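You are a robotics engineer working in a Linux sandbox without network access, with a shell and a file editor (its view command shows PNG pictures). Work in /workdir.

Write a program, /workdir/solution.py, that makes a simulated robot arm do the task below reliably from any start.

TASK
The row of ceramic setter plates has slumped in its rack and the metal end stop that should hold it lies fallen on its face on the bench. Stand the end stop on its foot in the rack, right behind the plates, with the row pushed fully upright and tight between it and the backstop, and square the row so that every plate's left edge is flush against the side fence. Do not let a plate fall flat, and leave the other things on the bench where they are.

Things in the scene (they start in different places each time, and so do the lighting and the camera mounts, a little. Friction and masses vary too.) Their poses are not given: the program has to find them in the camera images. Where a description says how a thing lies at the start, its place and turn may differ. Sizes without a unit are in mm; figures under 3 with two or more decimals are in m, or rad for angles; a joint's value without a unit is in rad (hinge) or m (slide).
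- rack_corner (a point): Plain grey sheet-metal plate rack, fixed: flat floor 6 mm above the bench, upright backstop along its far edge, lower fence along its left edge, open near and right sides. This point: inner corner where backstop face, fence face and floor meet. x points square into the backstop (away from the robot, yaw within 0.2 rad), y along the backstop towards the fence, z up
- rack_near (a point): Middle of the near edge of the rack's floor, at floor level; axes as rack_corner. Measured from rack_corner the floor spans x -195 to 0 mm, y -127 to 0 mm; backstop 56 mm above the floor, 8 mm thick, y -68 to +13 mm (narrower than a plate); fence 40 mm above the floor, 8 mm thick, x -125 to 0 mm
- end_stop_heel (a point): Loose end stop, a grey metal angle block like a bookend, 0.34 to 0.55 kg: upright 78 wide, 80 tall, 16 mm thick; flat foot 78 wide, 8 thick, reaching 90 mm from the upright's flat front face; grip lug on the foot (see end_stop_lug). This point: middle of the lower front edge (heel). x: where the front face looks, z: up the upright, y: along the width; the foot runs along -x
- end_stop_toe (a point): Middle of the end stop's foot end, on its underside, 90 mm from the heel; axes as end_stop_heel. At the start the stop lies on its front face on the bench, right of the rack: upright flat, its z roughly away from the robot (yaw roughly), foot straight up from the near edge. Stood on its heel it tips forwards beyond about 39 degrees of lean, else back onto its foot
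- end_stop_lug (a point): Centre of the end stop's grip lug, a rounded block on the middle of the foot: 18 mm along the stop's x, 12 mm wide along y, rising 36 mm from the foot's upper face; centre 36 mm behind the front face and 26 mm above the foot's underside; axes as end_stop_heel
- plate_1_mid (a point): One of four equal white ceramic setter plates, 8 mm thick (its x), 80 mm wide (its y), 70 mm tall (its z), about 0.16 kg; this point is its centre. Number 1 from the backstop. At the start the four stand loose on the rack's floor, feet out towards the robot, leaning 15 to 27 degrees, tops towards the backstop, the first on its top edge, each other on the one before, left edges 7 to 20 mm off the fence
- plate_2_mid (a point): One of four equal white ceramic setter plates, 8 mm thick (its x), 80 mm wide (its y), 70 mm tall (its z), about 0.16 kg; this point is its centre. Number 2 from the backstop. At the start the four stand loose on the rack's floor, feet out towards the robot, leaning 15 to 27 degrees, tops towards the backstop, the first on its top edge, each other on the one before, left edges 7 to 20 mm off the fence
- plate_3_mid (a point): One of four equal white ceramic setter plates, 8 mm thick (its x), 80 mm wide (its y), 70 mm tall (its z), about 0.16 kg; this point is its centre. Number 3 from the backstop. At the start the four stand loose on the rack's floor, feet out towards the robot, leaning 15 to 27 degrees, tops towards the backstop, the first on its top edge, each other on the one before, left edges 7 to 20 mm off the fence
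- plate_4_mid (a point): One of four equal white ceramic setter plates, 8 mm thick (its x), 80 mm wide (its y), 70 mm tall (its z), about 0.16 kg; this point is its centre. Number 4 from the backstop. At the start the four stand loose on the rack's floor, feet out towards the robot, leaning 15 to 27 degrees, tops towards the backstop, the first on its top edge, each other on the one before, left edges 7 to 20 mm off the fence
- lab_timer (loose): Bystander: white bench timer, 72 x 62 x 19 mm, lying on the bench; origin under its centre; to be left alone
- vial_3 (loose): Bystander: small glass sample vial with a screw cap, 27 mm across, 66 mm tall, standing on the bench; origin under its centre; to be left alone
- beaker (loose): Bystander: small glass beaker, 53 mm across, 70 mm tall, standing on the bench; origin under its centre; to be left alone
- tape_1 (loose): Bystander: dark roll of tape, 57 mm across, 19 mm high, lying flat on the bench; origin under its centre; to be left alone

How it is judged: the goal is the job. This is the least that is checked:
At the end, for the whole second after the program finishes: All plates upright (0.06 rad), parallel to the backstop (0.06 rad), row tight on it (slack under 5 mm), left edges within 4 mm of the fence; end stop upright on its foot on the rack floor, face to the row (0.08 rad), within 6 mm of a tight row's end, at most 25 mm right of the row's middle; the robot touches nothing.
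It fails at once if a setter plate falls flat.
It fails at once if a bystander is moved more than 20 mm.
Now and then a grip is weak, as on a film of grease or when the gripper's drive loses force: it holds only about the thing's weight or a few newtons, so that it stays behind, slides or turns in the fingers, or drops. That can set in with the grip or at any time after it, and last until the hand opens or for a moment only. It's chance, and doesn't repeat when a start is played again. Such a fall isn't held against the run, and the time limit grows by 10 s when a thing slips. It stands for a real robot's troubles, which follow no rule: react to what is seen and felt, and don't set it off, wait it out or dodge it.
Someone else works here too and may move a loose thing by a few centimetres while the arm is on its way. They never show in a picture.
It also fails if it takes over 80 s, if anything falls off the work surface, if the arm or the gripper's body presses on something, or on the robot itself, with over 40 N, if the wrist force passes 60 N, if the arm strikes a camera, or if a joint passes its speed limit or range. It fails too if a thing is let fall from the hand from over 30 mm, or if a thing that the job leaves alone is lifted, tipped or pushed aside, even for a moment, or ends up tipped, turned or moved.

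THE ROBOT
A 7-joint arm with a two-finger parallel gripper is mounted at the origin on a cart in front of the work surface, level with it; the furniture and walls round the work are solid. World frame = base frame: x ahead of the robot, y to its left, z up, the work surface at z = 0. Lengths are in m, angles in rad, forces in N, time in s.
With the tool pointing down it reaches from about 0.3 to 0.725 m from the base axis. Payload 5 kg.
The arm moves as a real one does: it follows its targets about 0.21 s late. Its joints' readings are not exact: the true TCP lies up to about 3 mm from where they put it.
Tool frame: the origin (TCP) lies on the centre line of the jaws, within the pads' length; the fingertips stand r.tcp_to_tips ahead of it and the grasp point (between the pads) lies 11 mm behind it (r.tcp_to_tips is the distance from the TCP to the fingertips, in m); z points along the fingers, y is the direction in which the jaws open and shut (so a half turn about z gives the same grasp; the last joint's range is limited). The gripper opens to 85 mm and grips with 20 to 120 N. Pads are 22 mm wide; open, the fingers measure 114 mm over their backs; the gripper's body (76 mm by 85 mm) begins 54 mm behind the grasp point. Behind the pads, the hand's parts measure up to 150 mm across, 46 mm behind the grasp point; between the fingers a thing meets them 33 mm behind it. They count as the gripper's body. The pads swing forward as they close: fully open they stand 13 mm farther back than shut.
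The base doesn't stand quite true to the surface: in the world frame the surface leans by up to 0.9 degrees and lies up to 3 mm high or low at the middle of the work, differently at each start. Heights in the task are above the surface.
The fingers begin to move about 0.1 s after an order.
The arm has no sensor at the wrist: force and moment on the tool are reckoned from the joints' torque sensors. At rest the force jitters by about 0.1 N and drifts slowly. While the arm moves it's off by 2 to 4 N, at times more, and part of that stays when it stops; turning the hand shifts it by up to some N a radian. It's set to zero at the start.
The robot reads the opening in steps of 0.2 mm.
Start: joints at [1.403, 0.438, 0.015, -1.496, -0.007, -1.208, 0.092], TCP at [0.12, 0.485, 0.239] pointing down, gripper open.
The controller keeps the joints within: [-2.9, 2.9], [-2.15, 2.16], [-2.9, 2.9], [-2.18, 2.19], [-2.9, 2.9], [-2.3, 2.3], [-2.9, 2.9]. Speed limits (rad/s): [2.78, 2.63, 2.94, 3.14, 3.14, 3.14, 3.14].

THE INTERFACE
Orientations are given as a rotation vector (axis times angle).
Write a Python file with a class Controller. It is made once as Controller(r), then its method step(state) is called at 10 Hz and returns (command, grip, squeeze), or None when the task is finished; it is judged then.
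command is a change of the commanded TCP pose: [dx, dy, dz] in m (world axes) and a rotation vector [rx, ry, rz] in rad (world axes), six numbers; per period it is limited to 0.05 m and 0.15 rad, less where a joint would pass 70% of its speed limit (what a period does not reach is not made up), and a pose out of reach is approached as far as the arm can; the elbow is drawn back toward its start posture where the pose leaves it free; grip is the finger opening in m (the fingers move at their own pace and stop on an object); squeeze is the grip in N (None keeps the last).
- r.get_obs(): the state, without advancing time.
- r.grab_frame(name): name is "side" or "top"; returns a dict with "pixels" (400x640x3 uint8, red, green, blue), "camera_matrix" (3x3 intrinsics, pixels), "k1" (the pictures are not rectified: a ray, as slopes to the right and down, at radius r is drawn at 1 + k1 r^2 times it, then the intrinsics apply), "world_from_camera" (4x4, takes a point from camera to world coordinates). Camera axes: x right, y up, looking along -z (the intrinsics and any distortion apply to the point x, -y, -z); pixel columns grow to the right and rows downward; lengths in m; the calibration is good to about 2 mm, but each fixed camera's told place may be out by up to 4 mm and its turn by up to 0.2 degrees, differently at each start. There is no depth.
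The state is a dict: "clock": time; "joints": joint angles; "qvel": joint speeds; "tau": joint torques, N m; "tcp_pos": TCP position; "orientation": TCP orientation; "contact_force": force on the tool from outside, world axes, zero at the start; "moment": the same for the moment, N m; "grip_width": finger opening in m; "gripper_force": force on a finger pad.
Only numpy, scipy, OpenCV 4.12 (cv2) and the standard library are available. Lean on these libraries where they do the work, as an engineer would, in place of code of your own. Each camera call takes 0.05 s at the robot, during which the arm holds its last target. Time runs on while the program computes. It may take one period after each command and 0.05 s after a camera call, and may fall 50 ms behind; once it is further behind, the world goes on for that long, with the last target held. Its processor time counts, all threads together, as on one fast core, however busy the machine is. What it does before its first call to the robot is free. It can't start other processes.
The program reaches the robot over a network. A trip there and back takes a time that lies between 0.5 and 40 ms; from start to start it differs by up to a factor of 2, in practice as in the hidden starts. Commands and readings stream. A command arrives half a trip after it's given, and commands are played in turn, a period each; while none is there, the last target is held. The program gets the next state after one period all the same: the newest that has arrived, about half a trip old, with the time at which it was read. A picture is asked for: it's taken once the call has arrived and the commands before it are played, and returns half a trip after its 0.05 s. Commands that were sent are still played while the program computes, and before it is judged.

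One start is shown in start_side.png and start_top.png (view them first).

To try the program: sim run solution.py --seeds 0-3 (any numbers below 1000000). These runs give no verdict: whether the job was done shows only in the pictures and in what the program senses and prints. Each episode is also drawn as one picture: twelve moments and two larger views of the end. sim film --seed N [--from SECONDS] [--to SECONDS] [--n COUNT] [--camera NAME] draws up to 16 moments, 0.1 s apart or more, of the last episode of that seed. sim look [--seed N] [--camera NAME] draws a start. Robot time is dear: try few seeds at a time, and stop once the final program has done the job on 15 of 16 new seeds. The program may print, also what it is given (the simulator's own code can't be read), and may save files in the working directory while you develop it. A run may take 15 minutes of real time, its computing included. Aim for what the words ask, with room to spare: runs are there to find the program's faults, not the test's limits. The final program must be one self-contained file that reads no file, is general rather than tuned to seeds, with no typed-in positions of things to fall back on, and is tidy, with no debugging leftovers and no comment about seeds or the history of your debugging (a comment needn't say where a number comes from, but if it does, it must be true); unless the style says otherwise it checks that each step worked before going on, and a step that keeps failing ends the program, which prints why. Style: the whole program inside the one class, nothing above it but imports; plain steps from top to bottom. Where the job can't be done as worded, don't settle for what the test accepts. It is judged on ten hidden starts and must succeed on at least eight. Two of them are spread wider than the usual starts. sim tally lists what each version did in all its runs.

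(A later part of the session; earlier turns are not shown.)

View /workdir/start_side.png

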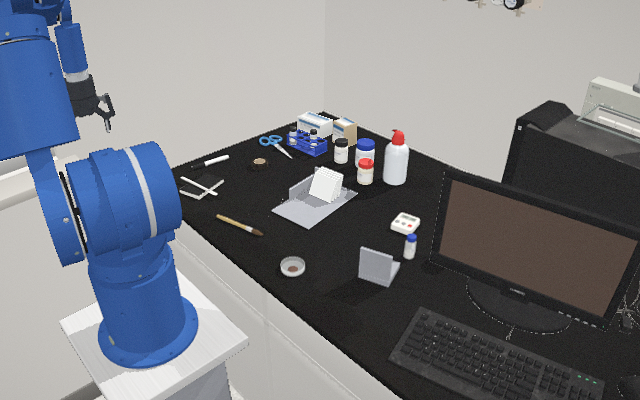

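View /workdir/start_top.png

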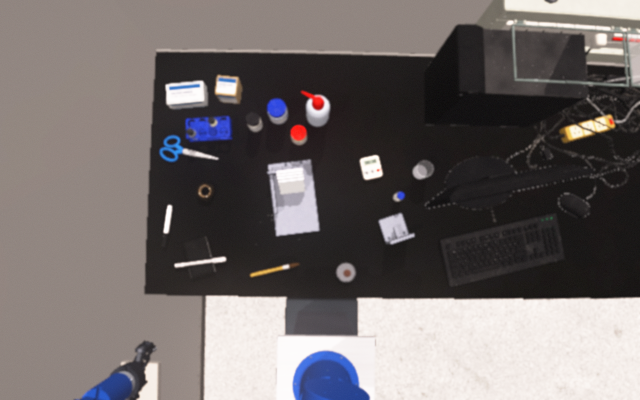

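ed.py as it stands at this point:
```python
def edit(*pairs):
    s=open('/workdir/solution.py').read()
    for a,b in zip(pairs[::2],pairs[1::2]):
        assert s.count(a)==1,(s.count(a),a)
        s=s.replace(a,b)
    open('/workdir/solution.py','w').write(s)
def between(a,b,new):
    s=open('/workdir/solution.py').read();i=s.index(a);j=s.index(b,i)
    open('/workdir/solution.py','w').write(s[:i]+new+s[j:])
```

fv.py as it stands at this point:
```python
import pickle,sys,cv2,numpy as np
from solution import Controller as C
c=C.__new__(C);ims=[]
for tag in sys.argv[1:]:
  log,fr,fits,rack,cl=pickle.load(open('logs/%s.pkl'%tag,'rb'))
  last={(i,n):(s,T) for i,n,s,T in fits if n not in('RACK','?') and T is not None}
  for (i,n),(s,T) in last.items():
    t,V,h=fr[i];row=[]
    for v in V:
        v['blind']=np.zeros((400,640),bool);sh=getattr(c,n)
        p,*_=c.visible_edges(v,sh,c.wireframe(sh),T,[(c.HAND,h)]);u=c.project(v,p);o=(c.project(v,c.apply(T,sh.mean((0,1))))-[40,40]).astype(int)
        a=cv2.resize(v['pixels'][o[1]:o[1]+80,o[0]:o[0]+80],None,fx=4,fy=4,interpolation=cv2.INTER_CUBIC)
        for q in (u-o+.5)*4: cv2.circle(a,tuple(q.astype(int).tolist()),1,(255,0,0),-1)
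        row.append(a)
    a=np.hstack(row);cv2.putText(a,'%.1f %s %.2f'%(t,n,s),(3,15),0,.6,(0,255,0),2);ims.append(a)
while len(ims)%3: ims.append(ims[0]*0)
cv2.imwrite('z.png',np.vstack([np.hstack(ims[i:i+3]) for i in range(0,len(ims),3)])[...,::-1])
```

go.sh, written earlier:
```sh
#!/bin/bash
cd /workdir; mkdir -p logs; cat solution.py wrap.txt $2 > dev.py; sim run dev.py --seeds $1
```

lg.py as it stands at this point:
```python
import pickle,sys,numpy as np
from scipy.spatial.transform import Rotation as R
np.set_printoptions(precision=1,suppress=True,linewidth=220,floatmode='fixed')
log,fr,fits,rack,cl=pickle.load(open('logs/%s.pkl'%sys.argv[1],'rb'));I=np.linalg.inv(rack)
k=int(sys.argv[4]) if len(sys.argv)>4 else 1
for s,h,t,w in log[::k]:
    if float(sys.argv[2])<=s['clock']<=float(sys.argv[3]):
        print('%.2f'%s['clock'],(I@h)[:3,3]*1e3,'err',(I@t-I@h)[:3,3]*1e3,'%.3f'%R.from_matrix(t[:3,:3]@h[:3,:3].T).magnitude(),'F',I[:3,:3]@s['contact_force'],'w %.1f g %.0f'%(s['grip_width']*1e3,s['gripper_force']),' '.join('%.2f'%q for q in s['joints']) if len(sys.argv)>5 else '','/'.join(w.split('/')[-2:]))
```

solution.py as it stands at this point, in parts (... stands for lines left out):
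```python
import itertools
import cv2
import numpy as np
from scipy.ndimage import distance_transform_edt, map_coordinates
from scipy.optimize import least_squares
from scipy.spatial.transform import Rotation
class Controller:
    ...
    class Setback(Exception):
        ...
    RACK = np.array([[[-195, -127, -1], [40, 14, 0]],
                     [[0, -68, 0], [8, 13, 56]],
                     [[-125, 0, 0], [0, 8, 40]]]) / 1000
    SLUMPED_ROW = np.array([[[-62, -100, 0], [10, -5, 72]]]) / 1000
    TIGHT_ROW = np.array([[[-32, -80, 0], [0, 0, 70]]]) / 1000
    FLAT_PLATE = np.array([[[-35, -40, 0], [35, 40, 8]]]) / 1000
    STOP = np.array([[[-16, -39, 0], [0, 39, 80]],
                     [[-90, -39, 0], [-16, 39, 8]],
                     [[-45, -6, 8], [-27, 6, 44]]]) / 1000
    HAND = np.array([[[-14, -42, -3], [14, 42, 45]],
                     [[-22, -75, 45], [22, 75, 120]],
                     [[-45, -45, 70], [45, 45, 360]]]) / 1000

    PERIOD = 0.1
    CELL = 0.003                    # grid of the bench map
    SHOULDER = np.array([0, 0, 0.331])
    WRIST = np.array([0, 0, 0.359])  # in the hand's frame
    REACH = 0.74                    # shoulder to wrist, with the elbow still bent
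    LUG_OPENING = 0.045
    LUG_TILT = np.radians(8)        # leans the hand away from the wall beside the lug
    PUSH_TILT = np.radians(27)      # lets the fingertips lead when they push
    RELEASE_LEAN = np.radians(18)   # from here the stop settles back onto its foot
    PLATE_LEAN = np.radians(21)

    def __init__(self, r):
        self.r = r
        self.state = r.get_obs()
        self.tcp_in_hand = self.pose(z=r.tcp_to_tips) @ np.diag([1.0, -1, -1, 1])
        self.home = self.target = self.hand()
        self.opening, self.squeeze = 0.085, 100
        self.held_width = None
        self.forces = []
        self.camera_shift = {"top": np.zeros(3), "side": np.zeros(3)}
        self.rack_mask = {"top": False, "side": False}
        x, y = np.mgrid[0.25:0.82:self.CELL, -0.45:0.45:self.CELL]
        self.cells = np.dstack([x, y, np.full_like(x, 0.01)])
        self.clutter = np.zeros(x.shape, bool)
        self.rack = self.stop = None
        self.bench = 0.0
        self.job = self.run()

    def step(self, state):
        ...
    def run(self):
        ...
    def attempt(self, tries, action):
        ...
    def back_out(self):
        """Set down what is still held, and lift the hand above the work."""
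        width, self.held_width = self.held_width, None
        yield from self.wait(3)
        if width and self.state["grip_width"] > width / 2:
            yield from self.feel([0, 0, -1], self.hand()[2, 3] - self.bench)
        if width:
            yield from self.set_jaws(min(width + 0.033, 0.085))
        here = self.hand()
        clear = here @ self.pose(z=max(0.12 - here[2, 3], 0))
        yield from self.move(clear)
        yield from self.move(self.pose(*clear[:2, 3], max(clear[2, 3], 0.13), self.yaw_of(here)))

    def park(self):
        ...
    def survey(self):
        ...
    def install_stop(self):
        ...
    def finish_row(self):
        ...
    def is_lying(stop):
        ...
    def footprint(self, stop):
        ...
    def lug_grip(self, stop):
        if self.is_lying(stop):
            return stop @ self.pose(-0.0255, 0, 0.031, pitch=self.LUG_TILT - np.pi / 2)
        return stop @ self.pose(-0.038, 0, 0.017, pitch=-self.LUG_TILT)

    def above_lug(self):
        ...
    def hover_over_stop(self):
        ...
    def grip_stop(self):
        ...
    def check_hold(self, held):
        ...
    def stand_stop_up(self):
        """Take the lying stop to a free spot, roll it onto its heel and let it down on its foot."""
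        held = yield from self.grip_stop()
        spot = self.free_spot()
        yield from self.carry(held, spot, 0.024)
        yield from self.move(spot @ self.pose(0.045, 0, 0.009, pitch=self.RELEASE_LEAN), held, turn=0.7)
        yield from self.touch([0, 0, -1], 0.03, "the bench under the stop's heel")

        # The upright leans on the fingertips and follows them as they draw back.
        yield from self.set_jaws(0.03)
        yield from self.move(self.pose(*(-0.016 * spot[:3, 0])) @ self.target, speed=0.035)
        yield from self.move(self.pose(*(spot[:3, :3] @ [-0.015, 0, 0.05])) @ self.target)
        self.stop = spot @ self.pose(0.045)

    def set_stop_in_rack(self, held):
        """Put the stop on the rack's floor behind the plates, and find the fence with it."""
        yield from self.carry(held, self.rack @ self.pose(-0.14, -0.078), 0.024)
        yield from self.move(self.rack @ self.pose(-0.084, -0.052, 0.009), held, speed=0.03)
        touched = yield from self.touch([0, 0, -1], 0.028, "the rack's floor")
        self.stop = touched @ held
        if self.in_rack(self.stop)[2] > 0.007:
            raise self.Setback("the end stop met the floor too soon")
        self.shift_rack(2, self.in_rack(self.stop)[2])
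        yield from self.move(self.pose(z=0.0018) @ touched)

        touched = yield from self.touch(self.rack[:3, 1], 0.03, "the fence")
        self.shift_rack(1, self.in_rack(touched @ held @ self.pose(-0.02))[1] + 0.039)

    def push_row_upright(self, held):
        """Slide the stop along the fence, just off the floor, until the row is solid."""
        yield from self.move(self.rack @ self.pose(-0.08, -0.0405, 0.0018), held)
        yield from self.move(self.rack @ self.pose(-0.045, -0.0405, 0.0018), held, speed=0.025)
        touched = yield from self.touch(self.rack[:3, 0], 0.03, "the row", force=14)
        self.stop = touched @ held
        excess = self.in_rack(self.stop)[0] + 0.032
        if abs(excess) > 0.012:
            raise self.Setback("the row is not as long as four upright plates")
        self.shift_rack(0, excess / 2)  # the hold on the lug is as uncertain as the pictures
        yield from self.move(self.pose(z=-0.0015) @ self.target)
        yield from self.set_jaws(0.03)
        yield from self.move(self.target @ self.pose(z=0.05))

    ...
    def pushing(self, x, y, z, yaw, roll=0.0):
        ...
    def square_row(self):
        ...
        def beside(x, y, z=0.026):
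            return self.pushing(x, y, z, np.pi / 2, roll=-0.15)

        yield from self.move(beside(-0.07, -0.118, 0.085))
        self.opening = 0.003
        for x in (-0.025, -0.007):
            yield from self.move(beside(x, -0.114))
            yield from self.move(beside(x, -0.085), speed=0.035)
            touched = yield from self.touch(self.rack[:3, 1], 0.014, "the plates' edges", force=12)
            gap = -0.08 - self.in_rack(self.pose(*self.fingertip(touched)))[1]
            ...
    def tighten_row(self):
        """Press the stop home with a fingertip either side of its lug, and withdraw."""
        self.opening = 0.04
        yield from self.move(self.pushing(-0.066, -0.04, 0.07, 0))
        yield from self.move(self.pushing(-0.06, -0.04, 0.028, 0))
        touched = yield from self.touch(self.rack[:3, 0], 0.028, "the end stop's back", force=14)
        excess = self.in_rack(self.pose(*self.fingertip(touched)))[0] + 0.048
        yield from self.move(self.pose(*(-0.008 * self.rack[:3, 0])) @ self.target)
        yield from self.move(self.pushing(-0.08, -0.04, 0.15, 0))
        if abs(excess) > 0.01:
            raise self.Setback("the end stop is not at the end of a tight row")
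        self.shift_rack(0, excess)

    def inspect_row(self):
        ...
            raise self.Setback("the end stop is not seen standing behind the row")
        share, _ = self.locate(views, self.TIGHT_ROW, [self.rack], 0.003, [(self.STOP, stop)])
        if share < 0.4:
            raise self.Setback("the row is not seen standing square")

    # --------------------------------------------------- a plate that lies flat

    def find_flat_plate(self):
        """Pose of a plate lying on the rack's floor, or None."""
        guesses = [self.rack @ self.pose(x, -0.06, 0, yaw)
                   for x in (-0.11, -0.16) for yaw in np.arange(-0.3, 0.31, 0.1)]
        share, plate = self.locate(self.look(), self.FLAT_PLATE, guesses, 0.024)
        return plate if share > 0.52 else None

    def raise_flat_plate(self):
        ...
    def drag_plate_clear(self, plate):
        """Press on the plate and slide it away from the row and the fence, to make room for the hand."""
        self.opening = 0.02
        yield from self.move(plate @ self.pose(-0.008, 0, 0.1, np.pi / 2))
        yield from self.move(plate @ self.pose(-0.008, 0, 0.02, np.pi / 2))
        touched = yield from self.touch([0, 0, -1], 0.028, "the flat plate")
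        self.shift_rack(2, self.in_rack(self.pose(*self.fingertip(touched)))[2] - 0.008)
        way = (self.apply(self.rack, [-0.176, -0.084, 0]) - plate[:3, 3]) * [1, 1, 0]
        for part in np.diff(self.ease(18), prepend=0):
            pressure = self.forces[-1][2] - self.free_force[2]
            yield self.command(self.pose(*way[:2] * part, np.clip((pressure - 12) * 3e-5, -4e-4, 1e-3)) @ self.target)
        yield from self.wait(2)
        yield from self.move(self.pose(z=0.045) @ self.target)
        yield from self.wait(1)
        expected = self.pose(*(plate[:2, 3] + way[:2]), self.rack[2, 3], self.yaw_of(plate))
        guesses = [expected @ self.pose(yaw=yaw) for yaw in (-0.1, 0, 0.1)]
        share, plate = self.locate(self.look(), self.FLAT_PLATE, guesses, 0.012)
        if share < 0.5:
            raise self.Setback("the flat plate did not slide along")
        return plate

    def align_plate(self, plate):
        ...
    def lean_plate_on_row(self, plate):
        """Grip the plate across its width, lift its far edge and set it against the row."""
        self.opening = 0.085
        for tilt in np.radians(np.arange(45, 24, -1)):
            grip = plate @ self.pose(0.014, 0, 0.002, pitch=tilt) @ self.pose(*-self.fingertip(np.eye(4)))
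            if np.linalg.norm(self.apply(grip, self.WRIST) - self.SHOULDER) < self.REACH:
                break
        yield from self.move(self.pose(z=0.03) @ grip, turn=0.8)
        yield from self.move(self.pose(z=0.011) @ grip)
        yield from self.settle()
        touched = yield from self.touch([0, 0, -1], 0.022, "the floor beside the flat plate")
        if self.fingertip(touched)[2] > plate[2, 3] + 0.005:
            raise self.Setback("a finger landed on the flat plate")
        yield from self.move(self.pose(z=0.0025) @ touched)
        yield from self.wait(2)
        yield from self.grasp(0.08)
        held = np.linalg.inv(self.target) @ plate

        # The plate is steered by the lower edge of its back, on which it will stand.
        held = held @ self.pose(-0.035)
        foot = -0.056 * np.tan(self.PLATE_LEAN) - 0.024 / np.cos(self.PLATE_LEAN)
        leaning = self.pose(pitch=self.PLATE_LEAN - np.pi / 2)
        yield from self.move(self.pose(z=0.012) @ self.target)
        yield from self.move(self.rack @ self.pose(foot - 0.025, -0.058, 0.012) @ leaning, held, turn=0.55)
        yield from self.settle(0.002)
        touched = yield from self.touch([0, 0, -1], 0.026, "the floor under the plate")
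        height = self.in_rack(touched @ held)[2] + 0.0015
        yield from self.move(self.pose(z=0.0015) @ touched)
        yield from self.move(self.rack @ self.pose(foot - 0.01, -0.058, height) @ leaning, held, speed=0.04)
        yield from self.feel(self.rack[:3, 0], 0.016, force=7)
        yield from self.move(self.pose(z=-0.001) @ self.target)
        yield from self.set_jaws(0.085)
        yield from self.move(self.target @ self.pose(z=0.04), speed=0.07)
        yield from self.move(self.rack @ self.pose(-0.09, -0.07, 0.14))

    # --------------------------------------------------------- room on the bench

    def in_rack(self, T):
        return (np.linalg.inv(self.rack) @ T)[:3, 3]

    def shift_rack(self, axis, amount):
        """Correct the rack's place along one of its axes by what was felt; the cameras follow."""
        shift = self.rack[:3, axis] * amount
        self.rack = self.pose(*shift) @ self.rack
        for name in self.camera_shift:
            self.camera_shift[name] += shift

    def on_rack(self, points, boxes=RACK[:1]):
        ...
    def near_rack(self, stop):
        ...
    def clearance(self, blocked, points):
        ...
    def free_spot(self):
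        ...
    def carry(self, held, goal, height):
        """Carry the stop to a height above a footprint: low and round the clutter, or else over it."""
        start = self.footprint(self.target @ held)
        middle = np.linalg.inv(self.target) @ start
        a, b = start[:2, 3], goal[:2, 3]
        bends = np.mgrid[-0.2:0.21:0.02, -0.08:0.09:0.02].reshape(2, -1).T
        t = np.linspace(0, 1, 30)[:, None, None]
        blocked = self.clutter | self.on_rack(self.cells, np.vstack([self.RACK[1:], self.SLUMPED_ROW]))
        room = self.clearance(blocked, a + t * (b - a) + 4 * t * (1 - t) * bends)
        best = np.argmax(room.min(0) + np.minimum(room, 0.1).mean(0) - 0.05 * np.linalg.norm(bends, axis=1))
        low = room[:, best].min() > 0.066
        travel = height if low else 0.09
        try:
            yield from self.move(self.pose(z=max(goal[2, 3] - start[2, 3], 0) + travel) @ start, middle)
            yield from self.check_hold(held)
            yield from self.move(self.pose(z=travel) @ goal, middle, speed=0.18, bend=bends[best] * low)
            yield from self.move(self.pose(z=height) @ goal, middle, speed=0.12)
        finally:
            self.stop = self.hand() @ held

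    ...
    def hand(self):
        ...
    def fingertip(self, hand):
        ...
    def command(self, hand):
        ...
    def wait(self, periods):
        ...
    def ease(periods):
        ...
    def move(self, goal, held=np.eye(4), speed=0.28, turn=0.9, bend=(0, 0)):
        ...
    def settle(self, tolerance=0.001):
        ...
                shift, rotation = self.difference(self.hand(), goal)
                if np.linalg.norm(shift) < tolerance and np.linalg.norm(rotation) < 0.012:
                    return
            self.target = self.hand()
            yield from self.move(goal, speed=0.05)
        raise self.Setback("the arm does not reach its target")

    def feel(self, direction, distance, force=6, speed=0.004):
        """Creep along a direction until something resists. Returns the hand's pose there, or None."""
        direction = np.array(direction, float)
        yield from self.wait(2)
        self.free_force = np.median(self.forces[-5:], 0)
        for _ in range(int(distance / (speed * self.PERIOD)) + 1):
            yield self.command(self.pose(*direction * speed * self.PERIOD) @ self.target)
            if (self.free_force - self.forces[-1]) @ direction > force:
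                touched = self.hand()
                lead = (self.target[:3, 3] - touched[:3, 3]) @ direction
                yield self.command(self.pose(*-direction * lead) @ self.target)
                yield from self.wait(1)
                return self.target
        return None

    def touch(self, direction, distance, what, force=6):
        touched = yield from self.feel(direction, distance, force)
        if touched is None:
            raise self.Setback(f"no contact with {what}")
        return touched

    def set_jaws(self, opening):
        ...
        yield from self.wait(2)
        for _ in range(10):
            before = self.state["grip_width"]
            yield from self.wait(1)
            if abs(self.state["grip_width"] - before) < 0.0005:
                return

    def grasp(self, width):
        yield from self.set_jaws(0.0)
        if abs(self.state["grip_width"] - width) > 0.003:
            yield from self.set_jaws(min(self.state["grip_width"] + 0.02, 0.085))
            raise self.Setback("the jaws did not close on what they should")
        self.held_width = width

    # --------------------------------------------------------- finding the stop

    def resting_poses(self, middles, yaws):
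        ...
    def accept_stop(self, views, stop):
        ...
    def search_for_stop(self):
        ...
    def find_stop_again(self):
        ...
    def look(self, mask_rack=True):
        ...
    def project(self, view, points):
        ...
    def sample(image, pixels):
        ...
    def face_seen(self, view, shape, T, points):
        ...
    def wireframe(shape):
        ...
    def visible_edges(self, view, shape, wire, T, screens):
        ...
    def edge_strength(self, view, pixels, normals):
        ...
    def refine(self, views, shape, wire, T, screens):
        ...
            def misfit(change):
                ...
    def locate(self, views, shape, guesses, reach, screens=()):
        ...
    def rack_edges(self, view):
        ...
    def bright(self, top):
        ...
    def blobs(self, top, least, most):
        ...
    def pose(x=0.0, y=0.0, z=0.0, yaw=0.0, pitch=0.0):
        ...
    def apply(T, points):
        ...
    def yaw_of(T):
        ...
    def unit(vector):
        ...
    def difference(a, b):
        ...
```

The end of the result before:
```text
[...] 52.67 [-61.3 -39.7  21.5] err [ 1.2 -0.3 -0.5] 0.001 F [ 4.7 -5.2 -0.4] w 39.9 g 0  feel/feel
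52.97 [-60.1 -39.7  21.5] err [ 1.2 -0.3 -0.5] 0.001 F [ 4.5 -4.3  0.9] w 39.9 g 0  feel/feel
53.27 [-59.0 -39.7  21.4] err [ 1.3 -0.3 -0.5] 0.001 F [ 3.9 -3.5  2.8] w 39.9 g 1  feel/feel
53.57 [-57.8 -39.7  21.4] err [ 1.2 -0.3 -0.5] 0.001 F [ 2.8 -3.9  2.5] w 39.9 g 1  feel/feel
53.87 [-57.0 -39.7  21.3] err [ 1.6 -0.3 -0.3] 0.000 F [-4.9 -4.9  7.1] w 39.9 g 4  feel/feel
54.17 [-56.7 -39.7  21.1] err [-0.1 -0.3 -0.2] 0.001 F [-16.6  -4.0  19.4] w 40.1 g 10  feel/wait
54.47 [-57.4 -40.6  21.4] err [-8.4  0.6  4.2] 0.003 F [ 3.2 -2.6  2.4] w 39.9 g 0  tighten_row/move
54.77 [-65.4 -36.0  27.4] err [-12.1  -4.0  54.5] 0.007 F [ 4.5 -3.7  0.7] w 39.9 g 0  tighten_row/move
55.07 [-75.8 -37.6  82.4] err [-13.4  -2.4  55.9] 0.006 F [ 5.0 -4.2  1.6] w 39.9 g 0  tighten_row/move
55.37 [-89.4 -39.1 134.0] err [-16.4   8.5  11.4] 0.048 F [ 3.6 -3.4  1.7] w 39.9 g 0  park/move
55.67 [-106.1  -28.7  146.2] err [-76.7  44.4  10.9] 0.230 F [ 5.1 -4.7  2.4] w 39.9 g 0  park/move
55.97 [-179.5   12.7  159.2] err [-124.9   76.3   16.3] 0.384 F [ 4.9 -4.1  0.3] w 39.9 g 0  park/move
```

```bash
cd /workdir; python3 - <<'E'
from ed import *
between('''        yield from self.move(self.pose(z=0.0018) @ touched)''','''        self.stop = touched @ held
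        excess''','''        yield from self.move(self.pose(z=0.002) @ touched)

    def push_row_upright(self, held):
        """Just off the floor, push the plates' feet in, find the fence, and go on until the row is solid."""
        yield from self.move(self.rack @ self.pose(-0.046, -0.052, 0.002), held, speed=0.03)
        touched = yield from self.touch(self.rack[:3, 1], 0.034, "the fence", force=8)
        self.shift_rack(1, self.in_rack(touched @ held)[1] + 0.039)
        yield from self.move(self.rack @ self.pose(-0.045, -0.042, 0.002), held)
        touched = yield from self.touch(self.rack[:3, 0], 0.036, "the row", force=14)
''')
edit("behind the plates, and find the fence with it.","behind the plates.",
"force=6, speed=0.004)","force=6, speed=0.012)",
"what, force=6):\n        touched = yield from self.feel(direction, distance, force)","what, **how):\n        touched = yield from self.feel(direction, distance, **how)",
"- self.bench)","- self.bench, speed=0.008)",
'''stop's heel")''','''stop's heel", speed=0.008)''',
'''"the rack's floor")''','''"the rack's floor", speed=0.006)''',
'''"the flat plate")''','''"the flat plate", speed=0.004)''',"-0.008, 0, 0.02, np","-0.008, 0, 0.017, np",
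'''beside the flat plate")''','''beside the flat plate", speed=0.007)''',
'''under the plate")''','''under the plate", speed=0.008)''',
'''    def grasp(self, width):
''','''    def grasp(self, width):
        """Close lightly, as a hard squeeze presses the load into its support; lift squeezes hard."""
        self.squeeze = 30
''',
'''        self.held_width = width
''','''        self.held_width = self.state["grip_width"]

    def lift(self, height):
        yield from self.move(self.pose(z=height) @ self.target)
        self.squeeze = 80
''',"0.085, 100","0.085, 30",
"self.move(self.pose(z=max(goal[2, 3] - start[2, 3], 0) + travel) @ start, middle)","self.lift(max(goal[2, 3] - start[2, 3], 0) + travel)",
"-0.038, 0, 0.017","-0.038, 0, 0.019",
"        for name in self.camera_shift:","        self.bench += shift[2]\n        for name in self.camera_shift:",
'0.014, "the plates','0.02, "the plates',"gap = -0.08 - self","gap = self.GIVE - 0.08 - self",
'0.028, "the end stop','0.032, "the end stop',
"    LUG_OPENING =","    GIVE = 0.002                    # how far pushing fingertips yield\n    LUG_OPENING =")
E
./go.sh 7; python3 fv.py 0.47453
```

View /workdir/z.png

```text
seed 7: stopped at 6.86 s: the force at the wrist passed 60 N (6.86 s, 0.47 s of it while the program computed)
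  peaks (forces smoothed over 0.04 s; joint_speed as a share of its limit): {'wrist_N': 61.28, 'joint_speed': 0.35}
  printed:
      0.1   see STOP 0.92 [ 402.7 -160.3   -3.3] yaw -0.22 lying rack [-220.1 -326.8   -9.3] -0.111
      0.1   see FLAT_PLATE 0.83 [548.6 102.6   5.6] yaw -0.10  rack [-103.9  -49.5   -0.4] 0.013
      6.5 feel [ 0  0 -1] after 7.6 tip [-112.   -38.6    9.4] F [ 0.8  0.6 -0.1 11.4 13.7 15.7]
      6.5 shift z 1.4
seed 7 drawn, picture: /workdir/pics/film_32_7.png
1 run
Traceback (most recent call last):
  File "/workdir/fv.py", line 5, in <module>
    log,fr,fits,rack,cl=pickle.load(open('logs/%s.pkl'%tag,'rb'))
                                    ~~~~^^^^^^^^^^^^^^^^^^^^^^^^
FileNotFoundError: [Errno 2] No such file or directory: 'logs/0.47453.pkl'
```

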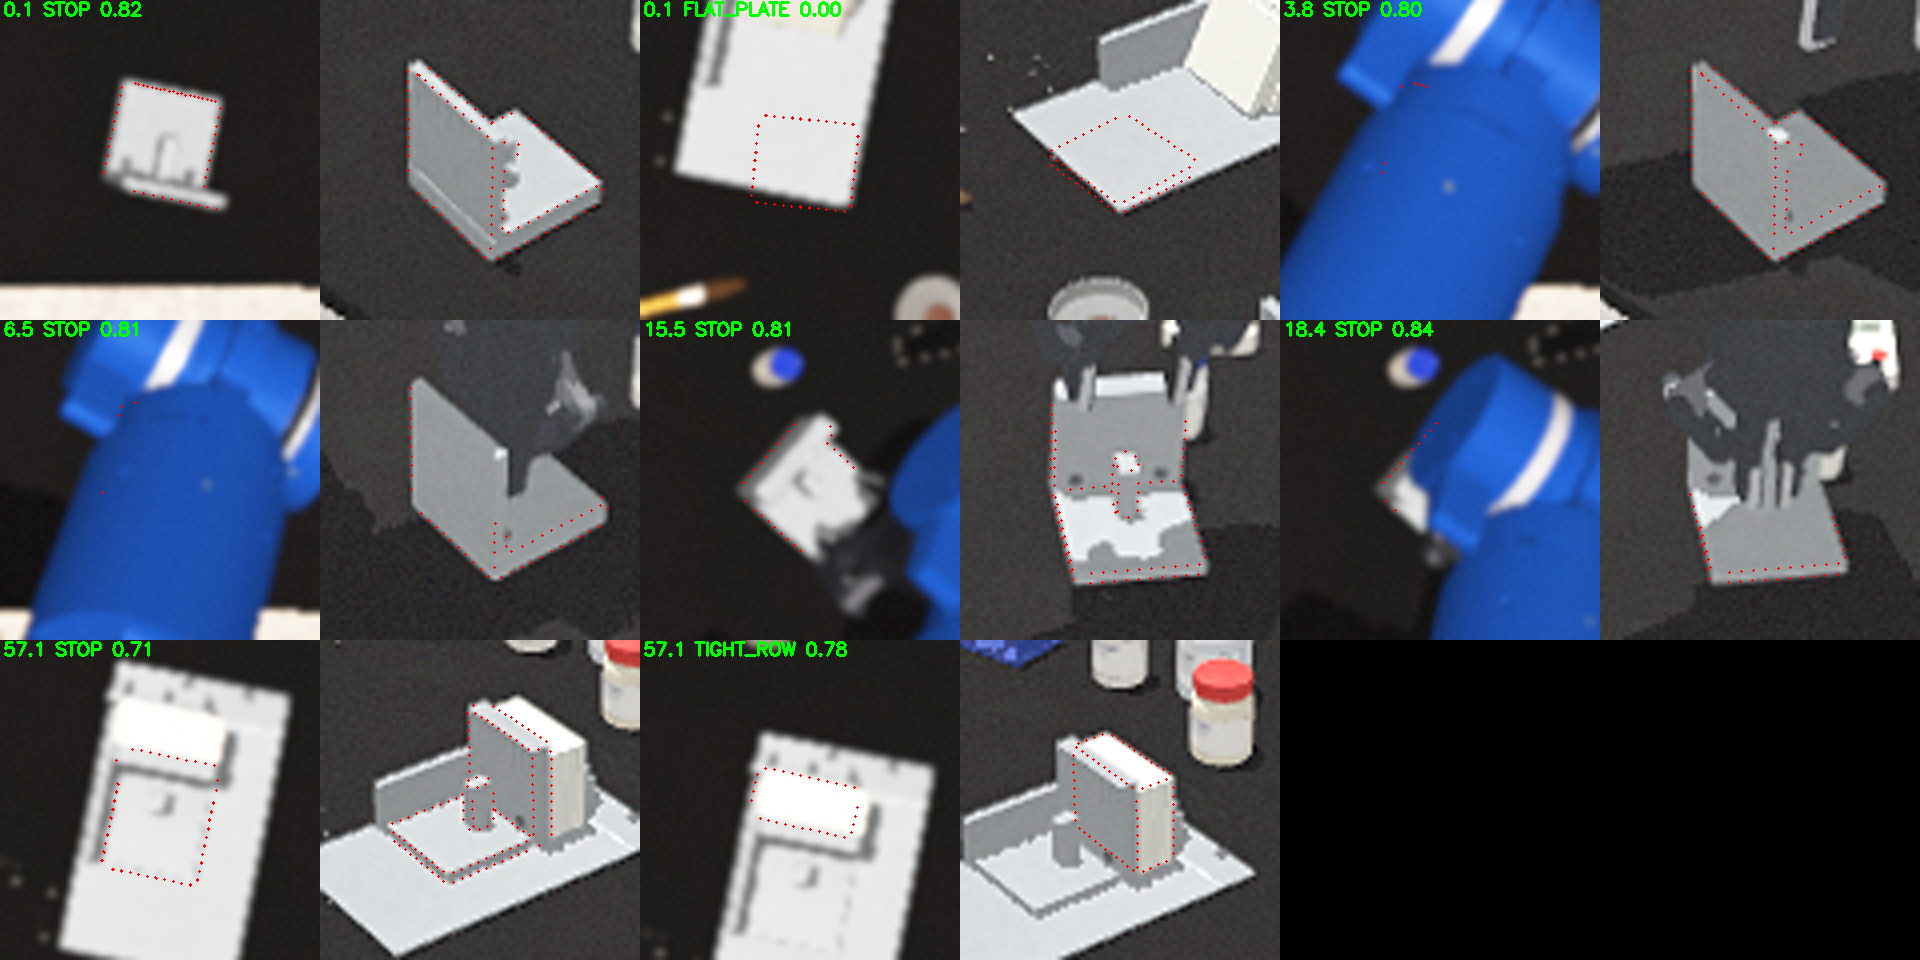

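```bash
cd /workdir; python3 - <<'E'
from ed import *
between("    def find_flat_plate","    # --------------------------------------------------------- room",'''    def find_flat_plate(self, guesses, reach):
        """Pose of a plate lying near one of some places on the rack's floor, or None."""
        guesses = [self.rack @ self.pose(x, y, 0, yaw) for x, y in guesses for yaw in np.arange(-0.4, 0.41, 0.08)]
        share, plate = self.locate(self.look(), self.FLAT_PLATE, guesses, reach)
        return self.pose(*plate[:2, 3], self.rack[2, 3], self.yaw_of(plate)) if share > 0.42 else None

    def raise_flat_plate(self):
        """If a plate lies flat in front of the row, lean it against the others."""
        floor = [(-0.1, -0.06), (-0.165, -0.08)]
        yield from self.park()
        plate = self.find_flat_plate(floor, 0.036)
        if plate is None:
            return
        if self.in_rack(plate)[0] > -0.16:
            plate = yield from self.rake_plate_clear(plate)
        held = yield from self.grip_flat_plate(plate)
        yield from self.lean_plate_on_row(held)
        if self.find_flat_plate(floor, 0.036) is not None:
            raise self.Setback("a plate still lies flat")

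    def rake_plate_clear(self, plate):
        """Hook the plate's far edge and draw it away from the row and the fence, to make room for the hand."""
        def hook(x, y, z):
            return self.rack @ self.pose(x, y, z, pitch=-np.radians(15)) @ self.pose(0.011, 0, -0.002)

        x, y, _ = self.in_rack(plate)
        side = min(y + 0.012, -0.05)
        clear_x, clear_y = -0.174, -0.09
        self.opening = 0.036
        yield from self.move(hook(-0.095, side, 0.11))
        yield from self.move(hook(-0.08, side, 0.02))

        # Easing the feet of the row in a little opens a gap for the fingertips.
        yield from self.move(hook(-0.054, side, 0.016), speed=0.03)
        yield from self.move(hook(-0.059, side, 0.008))
        touched = yield from self.touch([0, 0, -1], 0.024, "the floor beyond the flat plate", speed=0.004)
        self.shift_rack(2, touched[2, 3] - hook(0, 0, 0)[2, 3])
        yield from self.move(hook(-0.061, side, 0.004))
        yield from self.settle()
        yield from self.move(hook(clear_x + 0.036, side + clear_y - y, 0.0035), speed=0.035)
        yield from self.move(hook(clear_x + 0.042, side + clear_y - y, 0.04))
        yield from self.wait(2)
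        plate = self.find_flat_plate([(clear_x, clear_y)], 0.018)
        if plate is None:
            self.shift_rack(0, 0.003)  # most likely the fingers came down short of the edge
            raise self.Setback("the flat plate did not come along")
        self.shift_rack(0, clear_x - self.in_rack(plate)[0])
        return plate

    def grip_flat_plate(self, plate):
        """Grip the plate across its width, the hand leaning far out; returns its pose in the hand."""
        self.opening = 0.085
        for tilt in np.radians(np.arange(45, 24, -1)):
            grip = self.pose(0.008, 0, 0, pitch=tilt) @ self.pose(*-self.fingertip(np.eye(4)))
            if np.linalg.norm(self.apply(plate @ grip, self.WRIST) - self.SHOULDER) < self.REACH:
                break

        # The jaws are only 5 mm wider than the plate, so the right finger dips and nudges it into line.
        def dipped(y, z):
            roll = np.eye(4)
            roll[:3, :3] = Rotation.from_euler("x", 0.13).as_matrix()
            return plate @ self.pose(0, y - 0.04, z) @ roll @ self.pose(y=0.0425) @ grip

        yield from self.move(dipped(-0.01, 0.025), turn=0.7)
        yield from self.move(dipped(-0.01, 0.004), speed=0.04)
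        yield from self.move(dipped(0.008, 0.003), speed=0.02)
        yield from self.settle()
        level = plate @ self.pose(y=0.008)
        yield from self.move(dipped(0.005, 0.008))
        yield from self.move(level @ self.pose(z=0.012) @ grip, turn=0.3)
        yield from self.settle()
        touched = yield from self.touch([0, 0, -1], 0.022, "the floor beside the flat plate", speed=0.007)
        if self.fingertip(touched)[2] > plate[2, 3] + 0.005:
            raise self.Setback("a finger landed on the flat plate")
        yield from self.move(self.pose(z=0.002) @ touched)
        yield from self.wait(2)
        yield from self.grasp(0.08)
        return np.linalg.inv(self.pose(z=0.002) @ grip)

    def lean_plate_on_row(self, held):
        """Lift the plate's far edge, stand it on its near one and move it up to the row."""
        def leaning(gap, z):
            foot = -0.056 * np.tan(self.PLATE_LEAN) - 0.024 / np.cos(self.PLATE_LEAN)
            return self.rack @ self.pose(foot - gap, -0.058, z, pitch=self.PLATE_LEAN - np.pi / 2)

        edge = held @ self.pose(-0.035)
        yield from self.lift(0.014)
        yield from self.move(leaning(0.018, 0.012), edge, turn=0.55)
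        yield from self.settle(0.002)
        yield from self.move(leaning(0.004, 0.007), edge, speed=0.03)
        yield from self.touch([0, 0, -1], 0.022, "the floor under the plate", speed=0.008)
        yield from self.set_jaws(0.085)
        yield from self.move(self.target @ self.pose(z=0.04), speed=0.07)
        yield from self.move(self.rack @ self.pose(-0.1, -0.08, 0.14))

''')
edit('''        self.shift_rack(0, clear_x - self.in_rack(plate)[0])
        return plate
''','''        return self.pose(*self.rack[:3, 0] * np.clip(clear_x - self.in_rack(plate)[0], -0.005, 0.005)) @ plate
''')
w=open('wrap.txt').read()
w=w.replace("        if c is None:\n","""        if not hasattr(s,'f') and s.frames: s.f=open('logs/%.5f.pkl'%s.frames[0][1][0]['world_from_camera'][0,3],'wb');s.nf=s.nt=0;print(s.f.name)
        if hasattr(s,'f'):
            pickle.dump((s.log[-1:],s.frames[s.nf:],s.fits[s.nt:],s.rack,s.clutter if len(s.frames)>s.nf else None),s.f);s.f.flush();s.nf=len(s.frames);s.nt=len(s.fits)
        if c is None:
""").replace("s.look();Q=","Q=")
w='\n'.join(l for l in w.split('\n') if "pickle.dump((s.log,s.frames" not in l)
w=w.replace("            tag=","            F=[np.linalg.norm(l[0]['contact_force']) for l in s.log];i=int(np.argmax(F));print('maxF %.0f at %.1f'%(F[i],s.log[i][0]['clock']),s.log[i][3])\n            tag=")
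open('wrap.txt','w').write(w)
open('ld.py','w').write('''import pickle
def load(tag):
    f=open('/workdir/logs/%s.pkl'%tag,'rb');A,B,C=[],[],[];cl=None
    while True:
        try:a,b,c,r,k=pickle.load(f)
        except EOFError: return A,B,C,r,cl
        A+=a;B+=b;C+=c;cl=cl if k is None else k
''')
E
sed -i "s/pickle.load(open('logs\/%s.pkl'%\(.*\),'rb'))/__import__('ld').load(\1)/" lg.py fv.py; ./go.sh 7; python3 fv.py 0.47453
```

```text
seed 7: stopped at 46.38 s: the force at the wrist passed 60 N (46.38 s, 0.71 s of it while the program computed)
  peaks (forces smoothed over 0.04 s; joint_speed as a share of its limit): {'wrist_N': 60.8, 'joint_speed': 0.46}
  printed:
      0.1   see STOP 0.91 [ 402.7 -160.3   -3.3] yaw -0.22 lying rack [-220.1 -326.8   -9.3] -0.110
      0.1   see FLAT_PLATE 0.85 [548.6 102.6   5.6] yaw -0.10  rack [-103.9  -49.4   -0.4] 0.011
    logs/0.47453.pkl
      7.8 feel [ 0  0 -1] after 7.1 tip [-37.7 -50.    6.4] F [-2.4 -3.2  5.1  9.4 14.8 18.8]
      7.8 shift z 0.9
     12.6   see FLAT_PLATE 0.38 [485.4  80.2   6.9] yaw -0.04  rack [-164.3  -78.6    0. ] 0.069
     12.6 shift x 3.0
    12.6 s, raise_flat_plate: the flat plate did not come along.
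     15.6   see FLAT_PLATE 0.28 [527.3  67.4   6.9] yaw -0.11  rack [-124.2  -86.8    0. ] 0.000
     18.4   see STOP 0.91 [ 403.7 -162.5   -0.3] yaw -0.22 lying rack [-221.9 -328.9   -7.2] -0.106
    22.2 s, install_stop: the load slipped from the fingers.
     24.3   see STOP 0.92 [ 404.2 -165.6   -0.2] yaw -0.22 lying rack [-221.1 -331.9   -7.1] -0.112
     24.8   see STOP 0.92 [ 404.1 -165.8   -0.2] yaw -0.22 lying rack [-221.2 -332.1   -7. ] -0.112
     27.5   see STOP 0.88 [ 401.7 -169.4   24.4] yaw -0.24 lying rack [-223.1 -336.    17.6] -0.133
     32.5 feel [ 0  0 -1] after 6.8 tip [-150.6 -301.4   43.4] F [ 0.6  1.7  5.1 11.7 15.8 13.6]
     35.0   see STOP 0.84 [ 482.3 -133.8    2.6] yaw 0.99  rack [-146.9 -291.7   -4.3] 1.103
    37.7 s, install_stop: the load slipped from the fingers.
     39.8   see STOP 0.72 [ 481.8 -134.3    0.9] yaw 1.01  rack [-147.4 -292.3   -5.9] 1.119
     39.8   see STOP 0.72 [ 481.8 -134.3    0.9] yaw 1.01  rack [-147.4 -292.3   -5.9] 1.119
     40.5   see STOP 0.79 [ 481.1 -135.     1.3] yaw 1.01  rack [-148.  -293.    -5.6] 1.119
     43.2   see STOP 0.78 [ 485.2 -130.9   30.7] yaw 1.00  rack [-144.3 -288.5   23.8] 1.110
seed 7 drawn, picture: /workdir/pics/film_33_7.png
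1 run
```

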